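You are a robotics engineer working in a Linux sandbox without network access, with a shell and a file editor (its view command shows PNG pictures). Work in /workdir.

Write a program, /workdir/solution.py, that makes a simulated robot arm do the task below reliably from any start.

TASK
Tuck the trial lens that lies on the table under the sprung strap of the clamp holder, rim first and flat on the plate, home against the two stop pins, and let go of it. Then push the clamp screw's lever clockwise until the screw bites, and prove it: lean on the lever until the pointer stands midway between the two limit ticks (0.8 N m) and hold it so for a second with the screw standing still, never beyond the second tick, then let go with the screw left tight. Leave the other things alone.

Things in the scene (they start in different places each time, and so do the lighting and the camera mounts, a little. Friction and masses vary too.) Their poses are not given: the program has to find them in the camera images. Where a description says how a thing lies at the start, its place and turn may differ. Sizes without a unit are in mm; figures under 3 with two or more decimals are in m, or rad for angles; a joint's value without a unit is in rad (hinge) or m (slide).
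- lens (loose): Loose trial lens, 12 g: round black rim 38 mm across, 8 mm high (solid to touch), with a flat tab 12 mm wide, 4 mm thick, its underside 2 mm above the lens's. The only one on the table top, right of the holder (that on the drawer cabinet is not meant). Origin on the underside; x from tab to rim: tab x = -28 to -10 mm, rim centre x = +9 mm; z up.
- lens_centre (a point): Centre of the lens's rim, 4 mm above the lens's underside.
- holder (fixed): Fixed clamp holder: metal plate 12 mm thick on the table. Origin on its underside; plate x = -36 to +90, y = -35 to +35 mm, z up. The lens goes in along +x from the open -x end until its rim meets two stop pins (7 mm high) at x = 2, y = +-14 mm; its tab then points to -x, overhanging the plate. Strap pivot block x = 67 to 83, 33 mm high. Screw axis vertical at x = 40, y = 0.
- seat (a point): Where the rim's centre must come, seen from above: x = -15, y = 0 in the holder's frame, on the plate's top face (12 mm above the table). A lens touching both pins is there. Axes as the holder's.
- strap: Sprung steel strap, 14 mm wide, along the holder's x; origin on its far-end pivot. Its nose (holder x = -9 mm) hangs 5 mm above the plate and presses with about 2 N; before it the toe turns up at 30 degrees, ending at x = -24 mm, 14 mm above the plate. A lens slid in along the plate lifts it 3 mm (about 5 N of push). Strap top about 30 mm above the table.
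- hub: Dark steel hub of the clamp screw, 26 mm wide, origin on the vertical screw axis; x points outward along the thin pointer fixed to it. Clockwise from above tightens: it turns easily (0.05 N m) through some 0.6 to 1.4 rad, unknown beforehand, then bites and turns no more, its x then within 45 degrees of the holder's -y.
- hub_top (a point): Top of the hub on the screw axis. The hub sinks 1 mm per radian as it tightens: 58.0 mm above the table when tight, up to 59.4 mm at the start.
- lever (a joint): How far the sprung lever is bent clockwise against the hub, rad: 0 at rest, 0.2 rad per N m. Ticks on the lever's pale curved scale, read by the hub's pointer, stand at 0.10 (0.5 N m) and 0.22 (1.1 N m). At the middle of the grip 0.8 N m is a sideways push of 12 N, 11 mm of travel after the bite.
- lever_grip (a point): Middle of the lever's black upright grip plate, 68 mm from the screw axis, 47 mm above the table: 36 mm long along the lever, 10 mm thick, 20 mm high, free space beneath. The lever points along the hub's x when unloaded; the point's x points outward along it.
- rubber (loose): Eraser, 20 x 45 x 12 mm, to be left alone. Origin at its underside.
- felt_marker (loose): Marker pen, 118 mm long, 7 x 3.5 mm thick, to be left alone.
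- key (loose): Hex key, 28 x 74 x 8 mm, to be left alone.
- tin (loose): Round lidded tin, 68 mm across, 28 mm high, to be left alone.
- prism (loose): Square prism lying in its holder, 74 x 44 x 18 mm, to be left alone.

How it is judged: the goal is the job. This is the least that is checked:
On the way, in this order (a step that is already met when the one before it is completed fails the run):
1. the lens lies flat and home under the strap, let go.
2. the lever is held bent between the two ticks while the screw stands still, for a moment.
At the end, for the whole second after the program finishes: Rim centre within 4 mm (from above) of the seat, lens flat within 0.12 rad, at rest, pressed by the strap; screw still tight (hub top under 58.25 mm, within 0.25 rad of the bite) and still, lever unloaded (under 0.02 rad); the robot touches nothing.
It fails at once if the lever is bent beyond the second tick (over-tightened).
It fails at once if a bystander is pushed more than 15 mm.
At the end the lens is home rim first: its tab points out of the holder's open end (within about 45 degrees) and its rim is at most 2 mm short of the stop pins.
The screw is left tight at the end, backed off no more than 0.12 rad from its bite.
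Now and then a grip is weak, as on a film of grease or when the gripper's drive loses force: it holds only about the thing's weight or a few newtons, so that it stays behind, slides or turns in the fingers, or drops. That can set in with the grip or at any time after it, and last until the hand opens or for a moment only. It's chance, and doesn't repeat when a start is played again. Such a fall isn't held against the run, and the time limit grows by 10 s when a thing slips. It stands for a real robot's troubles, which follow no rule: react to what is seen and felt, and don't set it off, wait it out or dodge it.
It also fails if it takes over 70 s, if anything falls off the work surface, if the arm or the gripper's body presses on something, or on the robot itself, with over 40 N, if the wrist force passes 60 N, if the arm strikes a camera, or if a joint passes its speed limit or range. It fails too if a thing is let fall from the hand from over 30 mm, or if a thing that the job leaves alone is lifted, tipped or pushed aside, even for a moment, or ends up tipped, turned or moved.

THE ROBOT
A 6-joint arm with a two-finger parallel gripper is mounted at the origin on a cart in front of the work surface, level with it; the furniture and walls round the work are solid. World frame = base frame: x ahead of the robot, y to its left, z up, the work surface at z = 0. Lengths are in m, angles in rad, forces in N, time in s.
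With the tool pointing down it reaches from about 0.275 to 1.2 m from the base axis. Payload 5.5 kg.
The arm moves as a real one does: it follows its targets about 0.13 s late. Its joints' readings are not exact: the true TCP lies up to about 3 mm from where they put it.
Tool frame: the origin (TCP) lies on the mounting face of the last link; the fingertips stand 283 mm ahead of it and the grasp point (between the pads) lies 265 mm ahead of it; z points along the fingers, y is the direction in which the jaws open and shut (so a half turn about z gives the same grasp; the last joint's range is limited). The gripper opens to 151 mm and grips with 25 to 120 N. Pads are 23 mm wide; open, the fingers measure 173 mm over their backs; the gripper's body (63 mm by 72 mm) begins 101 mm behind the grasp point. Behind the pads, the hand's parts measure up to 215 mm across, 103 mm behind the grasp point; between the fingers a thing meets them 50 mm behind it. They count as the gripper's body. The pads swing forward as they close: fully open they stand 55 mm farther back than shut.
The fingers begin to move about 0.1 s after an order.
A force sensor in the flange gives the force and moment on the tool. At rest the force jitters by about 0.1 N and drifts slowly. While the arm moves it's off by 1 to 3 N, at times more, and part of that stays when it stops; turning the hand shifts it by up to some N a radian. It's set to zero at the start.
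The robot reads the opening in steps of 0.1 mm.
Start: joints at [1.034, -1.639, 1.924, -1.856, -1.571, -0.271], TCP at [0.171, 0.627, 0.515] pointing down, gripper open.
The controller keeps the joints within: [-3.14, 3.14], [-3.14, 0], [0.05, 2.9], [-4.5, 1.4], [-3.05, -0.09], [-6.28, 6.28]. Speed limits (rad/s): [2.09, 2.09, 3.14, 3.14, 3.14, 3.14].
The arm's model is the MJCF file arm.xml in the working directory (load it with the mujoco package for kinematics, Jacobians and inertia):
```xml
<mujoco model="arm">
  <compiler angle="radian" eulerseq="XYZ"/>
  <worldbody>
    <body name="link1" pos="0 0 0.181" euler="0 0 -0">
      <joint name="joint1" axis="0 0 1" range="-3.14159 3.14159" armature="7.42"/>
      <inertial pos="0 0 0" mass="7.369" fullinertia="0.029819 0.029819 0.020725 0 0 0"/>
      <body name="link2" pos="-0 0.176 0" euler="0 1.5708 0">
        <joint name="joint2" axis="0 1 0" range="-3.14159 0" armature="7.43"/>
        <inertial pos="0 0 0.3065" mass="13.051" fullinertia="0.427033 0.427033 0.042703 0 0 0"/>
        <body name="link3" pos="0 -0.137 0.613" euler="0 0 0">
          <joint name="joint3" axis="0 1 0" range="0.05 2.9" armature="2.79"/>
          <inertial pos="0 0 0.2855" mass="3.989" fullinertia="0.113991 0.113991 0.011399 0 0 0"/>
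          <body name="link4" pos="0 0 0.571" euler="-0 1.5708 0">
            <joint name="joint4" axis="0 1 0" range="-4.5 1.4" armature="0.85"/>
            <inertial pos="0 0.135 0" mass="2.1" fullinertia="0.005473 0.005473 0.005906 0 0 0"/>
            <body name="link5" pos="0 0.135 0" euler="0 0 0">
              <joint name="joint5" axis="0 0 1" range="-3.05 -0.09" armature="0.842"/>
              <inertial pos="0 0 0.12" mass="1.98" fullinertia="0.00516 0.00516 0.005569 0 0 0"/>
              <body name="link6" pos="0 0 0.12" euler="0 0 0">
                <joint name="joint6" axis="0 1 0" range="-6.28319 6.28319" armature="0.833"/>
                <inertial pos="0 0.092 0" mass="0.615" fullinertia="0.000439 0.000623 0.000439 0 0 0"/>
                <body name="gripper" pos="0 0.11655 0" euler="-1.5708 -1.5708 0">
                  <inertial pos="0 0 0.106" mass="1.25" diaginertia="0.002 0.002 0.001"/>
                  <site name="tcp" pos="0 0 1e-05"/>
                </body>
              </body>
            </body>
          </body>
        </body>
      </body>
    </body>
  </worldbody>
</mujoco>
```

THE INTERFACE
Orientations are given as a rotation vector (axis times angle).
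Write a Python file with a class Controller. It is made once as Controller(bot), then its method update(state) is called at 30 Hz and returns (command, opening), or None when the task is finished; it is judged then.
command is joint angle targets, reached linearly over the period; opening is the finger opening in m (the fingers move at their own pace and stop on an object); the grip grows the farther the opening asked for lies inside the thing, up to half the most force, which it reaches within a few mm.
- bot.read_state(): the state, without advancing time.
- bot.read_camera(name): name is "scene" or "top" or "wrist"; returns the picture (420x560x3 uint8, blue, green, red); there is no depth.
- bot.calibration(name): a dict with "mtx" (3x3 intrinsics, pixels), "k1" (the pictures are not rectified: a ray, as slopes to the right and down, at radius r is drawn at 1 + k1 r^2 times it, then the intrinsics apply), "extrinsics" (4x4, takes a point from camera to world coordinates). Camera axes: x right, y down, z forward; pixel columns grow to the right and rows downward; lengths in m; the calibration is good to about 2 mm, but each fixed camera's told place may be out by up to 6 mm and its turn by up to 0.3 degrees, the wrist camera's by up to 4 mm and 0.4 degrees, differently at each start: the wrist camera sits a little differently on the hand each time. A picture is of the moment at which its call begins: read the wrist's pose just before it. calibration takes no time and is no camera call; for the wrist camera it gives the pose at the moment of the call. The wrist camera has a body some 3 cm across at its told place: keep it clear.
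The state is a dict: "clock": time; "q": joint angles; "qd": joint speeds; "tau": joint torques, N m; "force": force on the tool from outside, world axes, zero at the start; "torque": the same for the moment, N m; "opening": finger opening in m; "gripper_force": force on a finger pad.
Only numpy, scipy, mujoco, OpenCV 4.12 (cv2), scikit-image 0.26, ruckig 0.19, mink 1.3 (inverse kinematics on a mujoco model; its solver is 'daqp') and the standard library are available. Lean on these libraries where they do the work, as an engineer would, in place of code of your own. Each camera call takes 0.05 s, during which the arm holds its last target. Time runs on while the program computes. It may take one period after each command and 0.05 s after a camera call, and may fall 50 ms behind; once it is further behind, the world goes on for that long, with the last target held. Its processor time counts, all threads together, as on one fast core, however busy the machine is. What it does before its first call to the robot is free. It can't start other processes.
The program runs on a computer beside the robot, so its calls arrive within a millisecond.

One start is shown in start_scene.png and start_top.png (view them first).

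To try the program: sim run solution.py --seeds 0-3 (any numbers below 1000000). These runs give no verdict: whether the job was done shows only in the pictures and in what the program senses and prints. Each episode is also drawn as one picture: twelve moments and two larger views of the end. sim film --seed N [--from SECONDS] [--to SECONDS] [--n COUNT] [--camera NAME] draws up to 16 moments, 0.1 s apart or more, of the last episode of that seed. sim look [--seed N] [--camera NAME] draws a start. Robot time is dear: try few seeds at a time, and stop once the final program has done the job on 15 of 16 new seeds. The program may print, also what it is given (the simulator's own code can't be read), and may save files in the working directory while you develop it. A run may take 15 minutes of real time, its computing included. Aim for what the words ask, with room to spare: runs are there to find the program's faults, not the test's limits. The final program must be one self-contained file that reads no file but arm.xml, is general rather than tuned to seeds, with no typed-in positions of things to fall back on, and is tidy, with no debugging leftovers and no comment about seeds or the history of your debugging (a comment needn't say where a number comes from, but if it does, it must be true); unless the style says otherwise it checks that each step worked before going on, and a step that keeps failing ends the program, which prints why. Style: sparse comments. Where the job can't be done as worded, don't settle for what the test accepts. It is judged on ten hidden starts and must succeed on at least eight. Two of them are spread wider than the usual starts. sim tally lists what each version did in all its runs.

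View /workdir/start_scene.png

View /workdir/start_top.png

```bash
cd /workdir; ls -la; sim --help; sim run --help; sim look --help; sim film --help; nproc; python -V
```

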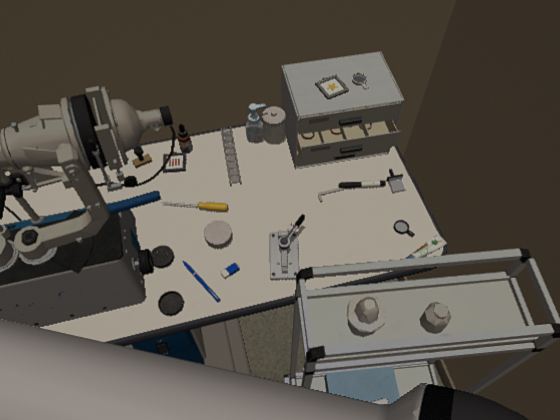

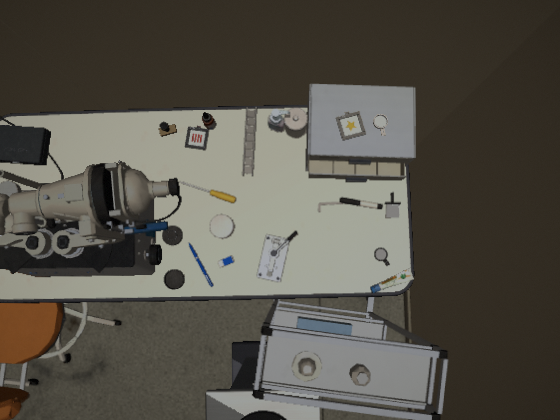

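```text
total 556
drwxr-xr-x  3 agent agent   4096 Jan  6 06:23 .
drwxr-xr-x 23 root  root    4096 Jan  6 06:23 ..
-rw-r--r--  1 agent agent   1915 Jan  1  1970 arm.xml
drwxr-xr-x  2 agent agent   4096 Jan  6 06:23 pics
-rw-r--r--  1 agent agent 280002 Jan  1  1970 start_scene.png
-rw-r--r--  1 agent agent 267554 Jan  1  1970 start_top.png
usage: sim [-h] {run,look,film,tally} ...

positional arguments:
  {run,look,film,tally}

options:
  -h, --help            show this help message and exit
usage: sim run [-h] [--seeds SEEDS] [--film] program

positional arguments:
  program

options:
  -h, --help     show this help message and exit
  --seeds SEEDS
  --film
usage: sim look [-h] [--seed SEED] [--camera CAMERA]

options:
  -h, --help       show this help message and exit
  --seed SEED
  --camera CAMERA
usage: sim film [-h] [--seed SEED] [--from START] [--to STOP] [--n N]
                [--camera CAMERA]

options:
  -h, --help       show this help message and exit
  --seed SEED
  --from START
  --to STOP
  --n N
  --camera CAMERA
4
Python 3.13.15
```

```bash
cd /workdir; ls pics; for s in 0 1 2 3; do sim look --seed $s --camera top; done; sim look --seed 0 --camera wrist; sim look --seed 0; ls pics; sim tally
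```

```text
picture: /workdir/pics/look_1.png
picture: /workdir/pics/look_2.png
picture: /workdir/pics/look_3.png
picture: /workdir/pics/look_4.png
picture: /workdir/pics/look_5.png
picture: /workdir/pics/look_6.png
look_1.png
look_2.png
look_3.png
look_4.png
look_5.png
look_6.png
no runs yet
```

```bash
cd /workdir; python -c "
import cv2,numpy as np
I=[cv2.imread(f'pics/look_{i}.png') for i in range(1,7)]
print([i.shape for i in I])
cv2.imwrite('m.png',np.vstack([np.hstack(I[:3]),np.hstack(I[3:])]))"
```

View /workdir/m.png

```text
[(420, 560, 3), (420, 560, 3), (420, 560, 3), (420, 560, 3), (420, 560, 3), (420, 560, 3)]
```

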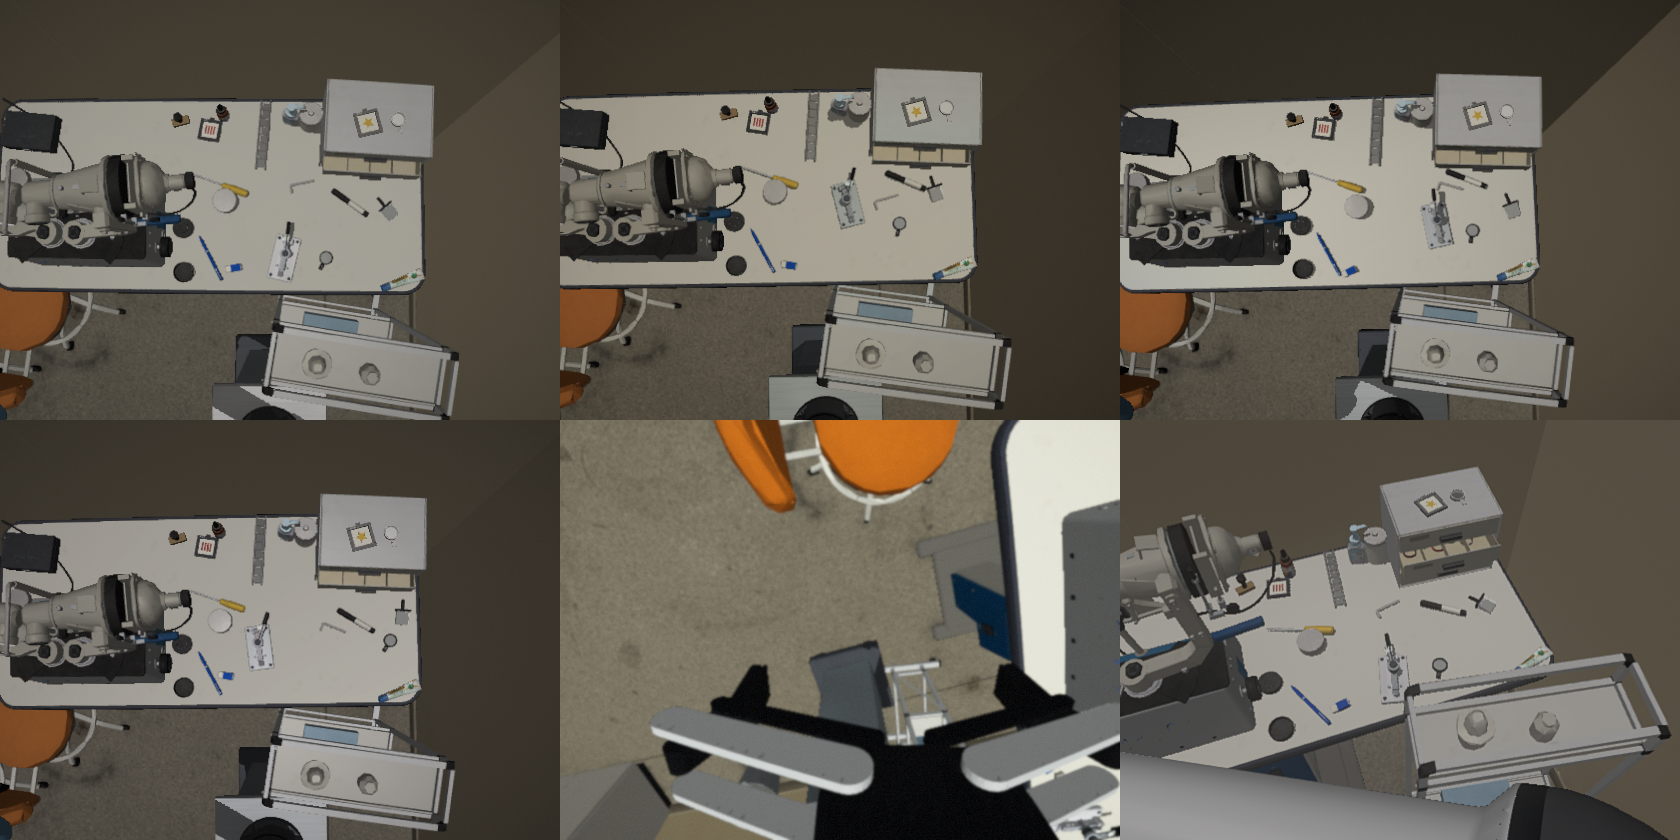

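```bash
cd /workdir; mkdir -p dev; cat > dev/p0.py <<'E'
import numpy as np, pickle, time, os
class Controller:
    def __init__(s,bot):
        np.set_printoptions(precision=4,suppress=True)
        d={}
        for n in ('scene','top','wrist'):
            c=bot.calibration(n); print(n,c); d[n]=(bot.read_camera(n),c)
        d['state']=bot.read_state(); print(d['state'], os.getcwd())
        k=len([f for f in os.listdir('/workdir/dev') if f.startswith('s0_')])
        pickle.dump(d,open(f'/workdir/dev/s0_{k}.pkl','wb'))
    def update(s,st): return None
E
time sim run dev/p0.py --seeds 0; ls dev pics
```

```text
seed 0: ran (1.45 s)
  peaks (forces smoothed over 0.04 s; joint_speed as a share of its limit): {'wrist_N': 0.04, 'joint_speed': 0.0}
  printed:
    scene {'mtx': array([[482.7218,   0.    , 279.3817],
           [  0.    , 482.7218, 212.139 ],
           [  0.    ,   0.    ,   1.    ]]), 'k1': 0.00898332732862138, 'extrinsics': array([[-0.3116, -0.7965,  0.5181, -0.0199],
           [-0.95  ,  0.2714, -0.1542,  0.0985],
           [-0.0178, -0.5403, -0.8413,  1.0504],
           [ 0.    ,  0.    ,  0.    ,  1.    ]])}
    top {'mtx': array([[483.1317,   0.    , 288.9338],
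           [  0.    , 483.1317, 216.9452],
           [  0.    ,   0.    ,   1.    ]]), 'k1': -0.06585533175313382, 'extrinsics': array([[ 0.0027, -0.9962,  0.0873,  0.5058],
           [-1.    , -0.0028, -0.0014, -0.0498],
           [ 0.0017, -0.0873, -0.9962,  1.3753],
           [ 0.    ,  0.    ,  0.    ,  1.    ]])}
    wrist {'mtx': array([[290.3348,   0.    , 285.95  ],
           [  0.    , 290.3348, 209.1178],
           [  0.    ,   0.    ,   1.    ]]), 'k1': -0.04198592432164325, 'extrinsics': array([[ 0.965 , -0.2449, -0.0936,  0.1725],
           [-0.2622, -0.9022, -0.3424,  0.7281],
           [-0.0006,  0.3549, -0.9349,  0.4557],
           [ 0.    ,  0.    ,  0.    ,  1.    ]])}
    {'clock': 0.15, 'q': array([ 1.034 , -1.6387,  1.9242, -1.8563, -1.5708, -0.271 ]), 'qd': array([-0.0005, -0.0002, -0.0005, -0.0003,  0.0006, -0.0002]), 'tau': array([ -0.0002, -40.2084, -47.2519,  -4.5267,   0.0205,   0.0051]), 'force': array([-0.0195,  0.0826, -0.0721]), 'torque': array([-0.0008,  0.0087, -0.01  ]), 'gripper_force': 0.0, 'opening': 0.150822} /workdir
1 run
dev:
p0.py
s0_0.pkl

pics:
look_1.png
look_2.png
look_3.png
look_4.png
look_5.png
look_6.png

real	0m4.920s
user	0m0.047s
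sys	0m0.017s
```

```bash
cd /workdir; cat > dev/lib.py <<'E'
import numpy as np, cv2, pickle, mujoco
np.set_printoptions(precision=4,suppress=True,linewidth=150)
def proj(c,P):
    T=c['extrinsics']; p=(np.asarray(P)-T[:3,3])@T[:3,:3]; s=p[...,:2]/p[...,2:]
    s=s*(1+c['k1']*(s**2).sum(-1,keepdims=True)); K=c['mtx']; return s*K[0,0]+K[:2,2]
def ray(c,uv):
    K=c['mtx']; d=(np.asarray(uv,float)-K[:2,2])/K[0,0]; s=d.copy()
    for _ in range(10): s=d/(1+c['k1']*(s**2).sum())
    T=c['extrinsics']; return T[:3,3],T[:3,:3]@np.r_[s,1]
def back(c,uv,z):
    o,d=ray(c,uv); return o+d*(z-o[2])/d[2]
def tri(*a):
    A=0;b=0
    for c,uv in a:
        o,d=ray(c,uv); d/=np.linalg.norm(d); M=np.eye(3)-np.outer(d,d); A=A+M;b=b+M@o
    return np.linalg.solve(A,b)
m=mujoco.MjModel.from_xml_path('/workdir/arm.xml'); D=mujoco.MjData(m)
def fk(q):
    D.qpos[:]=q; mujoco.mj_kinematics(m,D); T=np.eye(4); T[:3,3]=D.site_xpos[0]; T[:3,:3]=D.site_xmat[0].reshape(3,3); return T
E
cd dev; python -c "
from lib import *
d=pickle.load(open('s0_0.pkl','rb'))
T=fk(d['state']['q']);print(T);print(np.linalg.inv(T)@d['wrist'][1]['extrinsics'])
print(D.xpos)
for n in ('top','scene'):
  cv2.imwrite(n+'.png',cv2.resize(d[n][0],None,fx=3,fy=3,interpolation=cv2.INTER_CUBIC))
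c=d['top'][1]
for uv in [(284,256),(326,258),(420,290),(420,100),(170,250),(250,294),(330,175)]: print(uv,back(c,uv,0))
"
```

View /workdir/dev/top.png

View /workdir/dev/scene.png

```text
[[ 0.2627  0.9649  0.      0.1707]
 [ 0.9649 -0.2627 -0.      0.6272]
 [-0.      0.     -1.      0.5152]
 [ 0.      0.      0.      1.    ]]
[[ 0.0005 -0.9349 -0.3549  0.0979]
 [ 1.      0.0006 -0.0004 -0.0248]
 [ 0.0006 -0.3549  0.9349  0.0595]
 [ 0.      0.      0.      1.    ]]
[[ 0.      0.      0.    ]
 [ 0.      0.      0.181 ]
 [-0.1512  0.09    0.181 ]
 [-0.0548 -0.0158  0.7926]
 [ 0.2254  0.455   0.6318]
 [ 0.1094  0.5241  0.6318]
 [ 0.1707  0.6272  0.6318]
 [ 0.1707  0.6272  0.5152]]
(284, 256) [ 0.515  -0.0381  0.    ]
(326, 258) [ 0.5096 -0.1574  0.    ]
(420, 290) [ 0.4192 -0.4245  0.    ]
(420, 100) [ 0.9735 -0.4372  0.    ]
(170, 250) [0.5308 0.2871 0.    ]
(250, 294) [0.4076 0.0575 0.    ]
(330, 175) [ 0.7481 -0.1699  0.    ]
```

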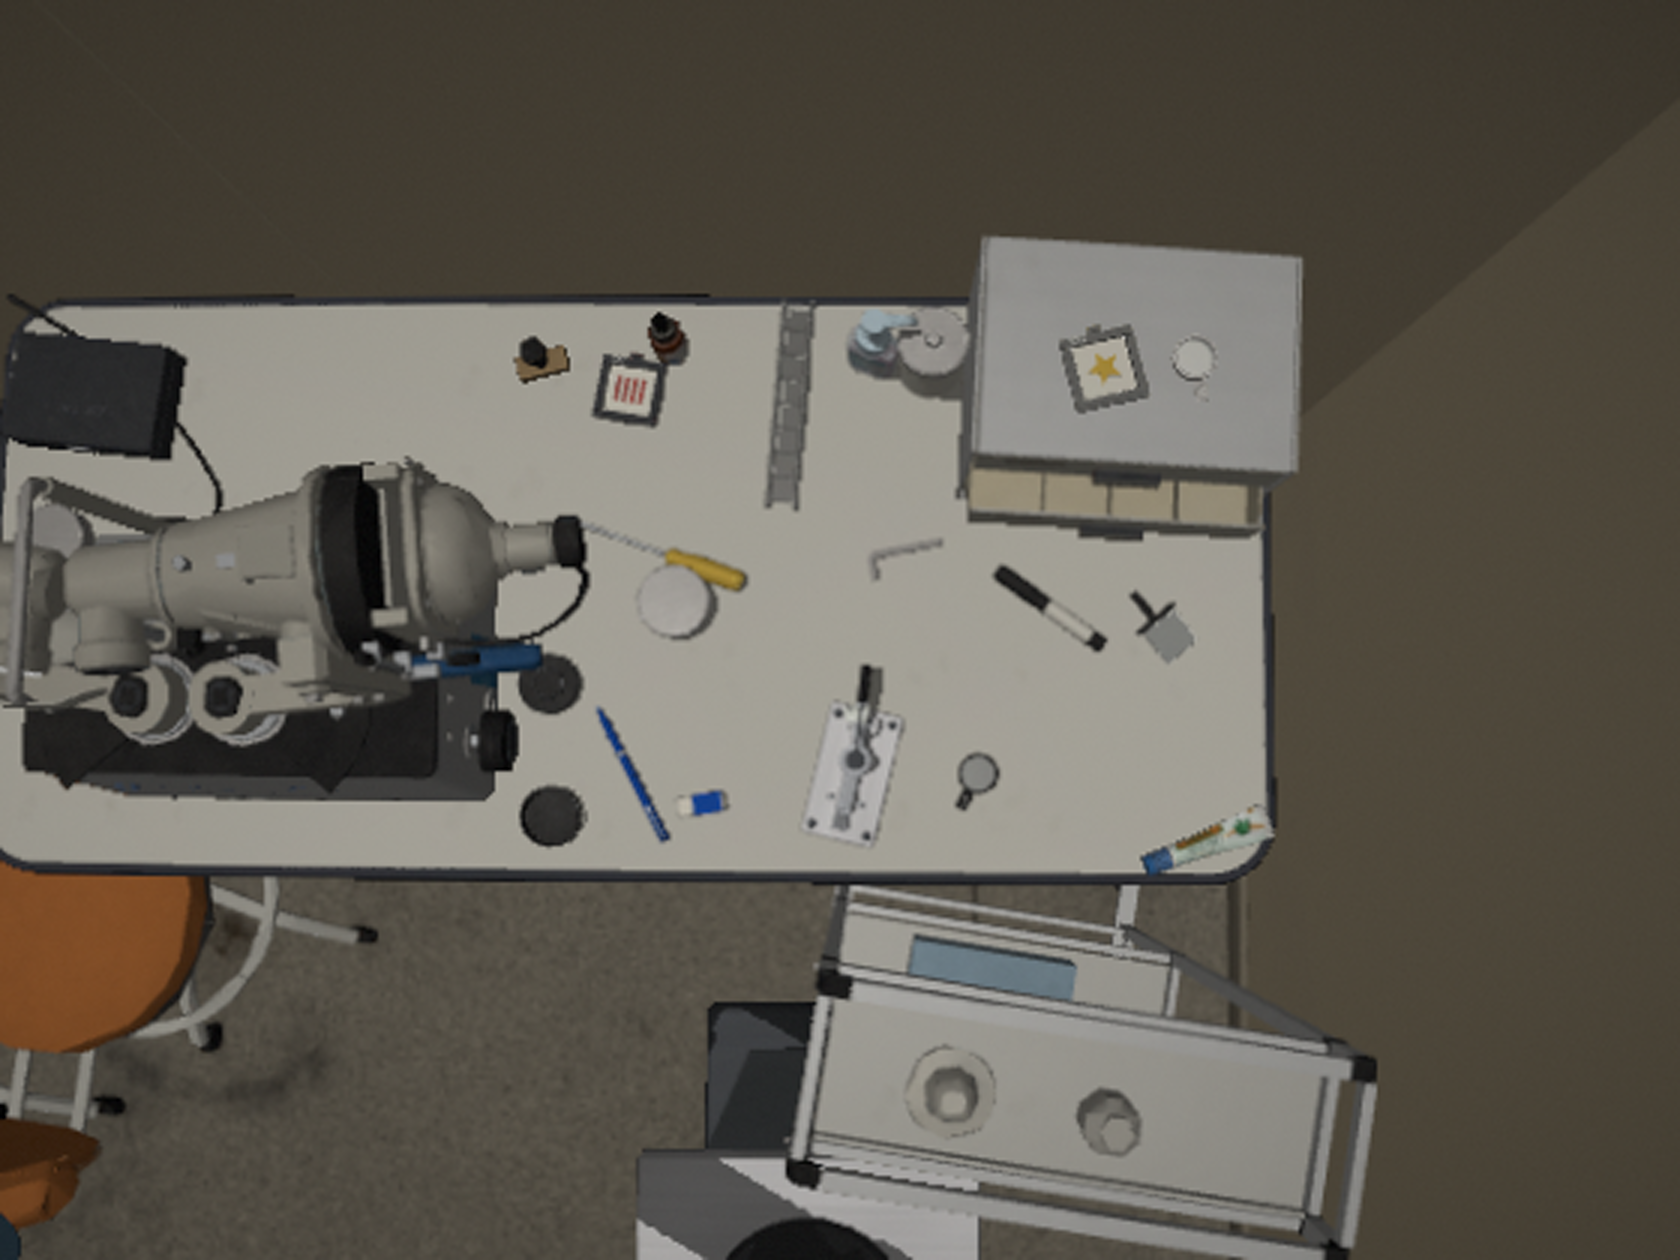

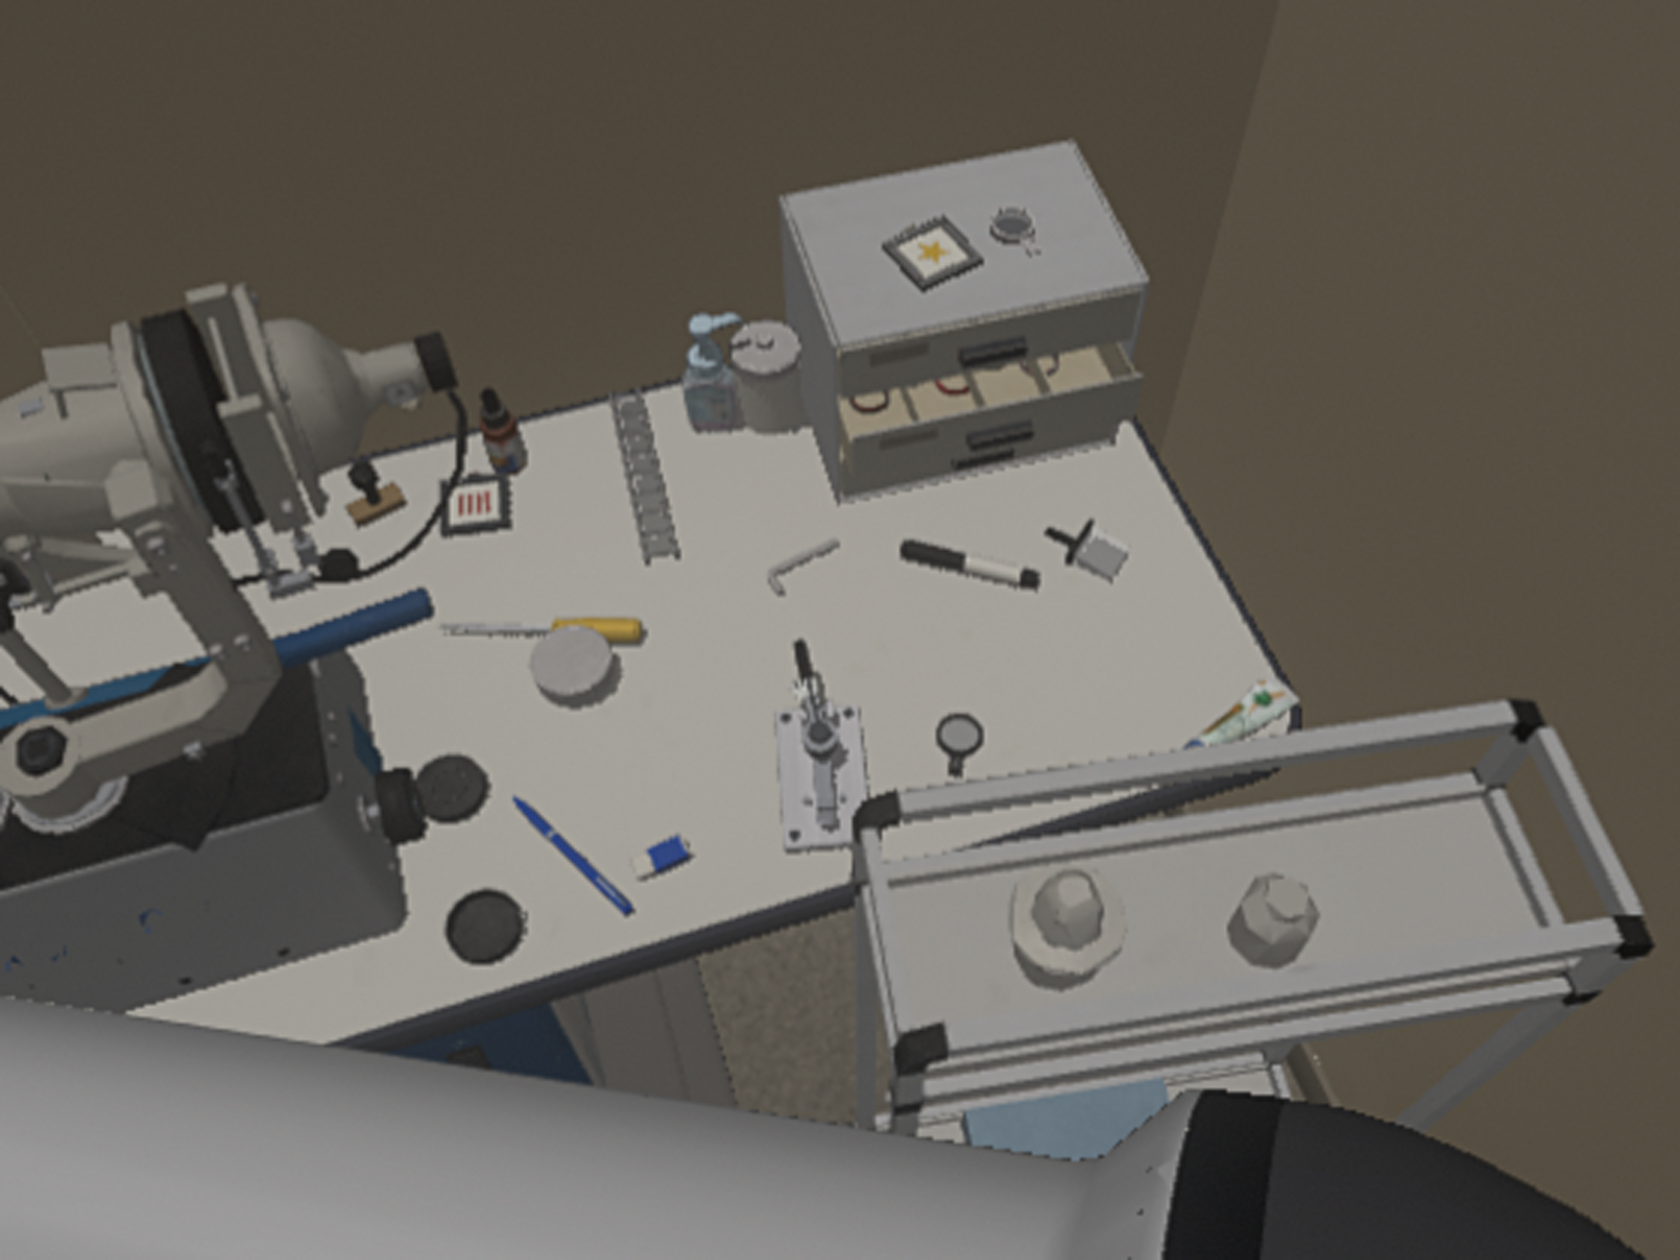

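```bash
cd /workdir/dev; python -c "
from lib import *
d=pickle.load(open('s0_0.pkl','rb'))
t=d['top'][1];s=d['scene'][1]
f=lambda u:(np.array(u)+.5)/3-.5
for n,a,b in [('trolley FL',(833,978),(877,810)),('trolley FR',(1362,1068),(1525,717)),('trolley NL',(803,1170),(920,1045)),('eyepiece',(568,541),(435,362)),('instr top',(385,468),(215,295)),('blue',(540,657),(428,603)),('knob',(128,695),(42,748)),('cab FL',(975,455),(838,345)),('cab FR',(1297,470),(1146,280)),('drawer L',(968,520),(848,437)),('drawer R',(1262,532),(1140,375)),('bottle',(875,325),(702,325)),('vase',(953,1097),(1075,888)),('hub',(855,760),(820,733)),('lens',(978,773),(960,735)),('knob2',(497,740),(400,805))]:
  print(n,tri((t,f(a)),(s,f(b))))
"
```

```text
trolley FL [ 0.3512 -0.0287  0.2425]
trolley FR [ 0.2809 -0.4377  0.2444]
trolley NL [ 0.2054 -0.0053  0.2436]
eyepiece [0.6689 0.1546 0.383 ]
instr top [0.7086 0.2658 0.4389]
blue [0.6009 0.2075 0.2335]
knob [0.5635 0.4877 0.2616]
cab FL [ 0.7721 -0.1419  0.1971]
cab FR [ 0.7628 -0.4103  0.1914]
drawer L [ 0.7299 -0.1381  0.1327]
drawer R [ 0.7221 -0.3982  0.1229]
bottle [ 0.9082 -0.0585  0.1179]
vase [ 0.2621 -0.1209  0.2516]
hub [ 0.5225 -0.0422  0.0391]
lens [ 0.5109 -0.1595 -0.0126]
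knob2 [0.5387 0.277  0.0869]
```

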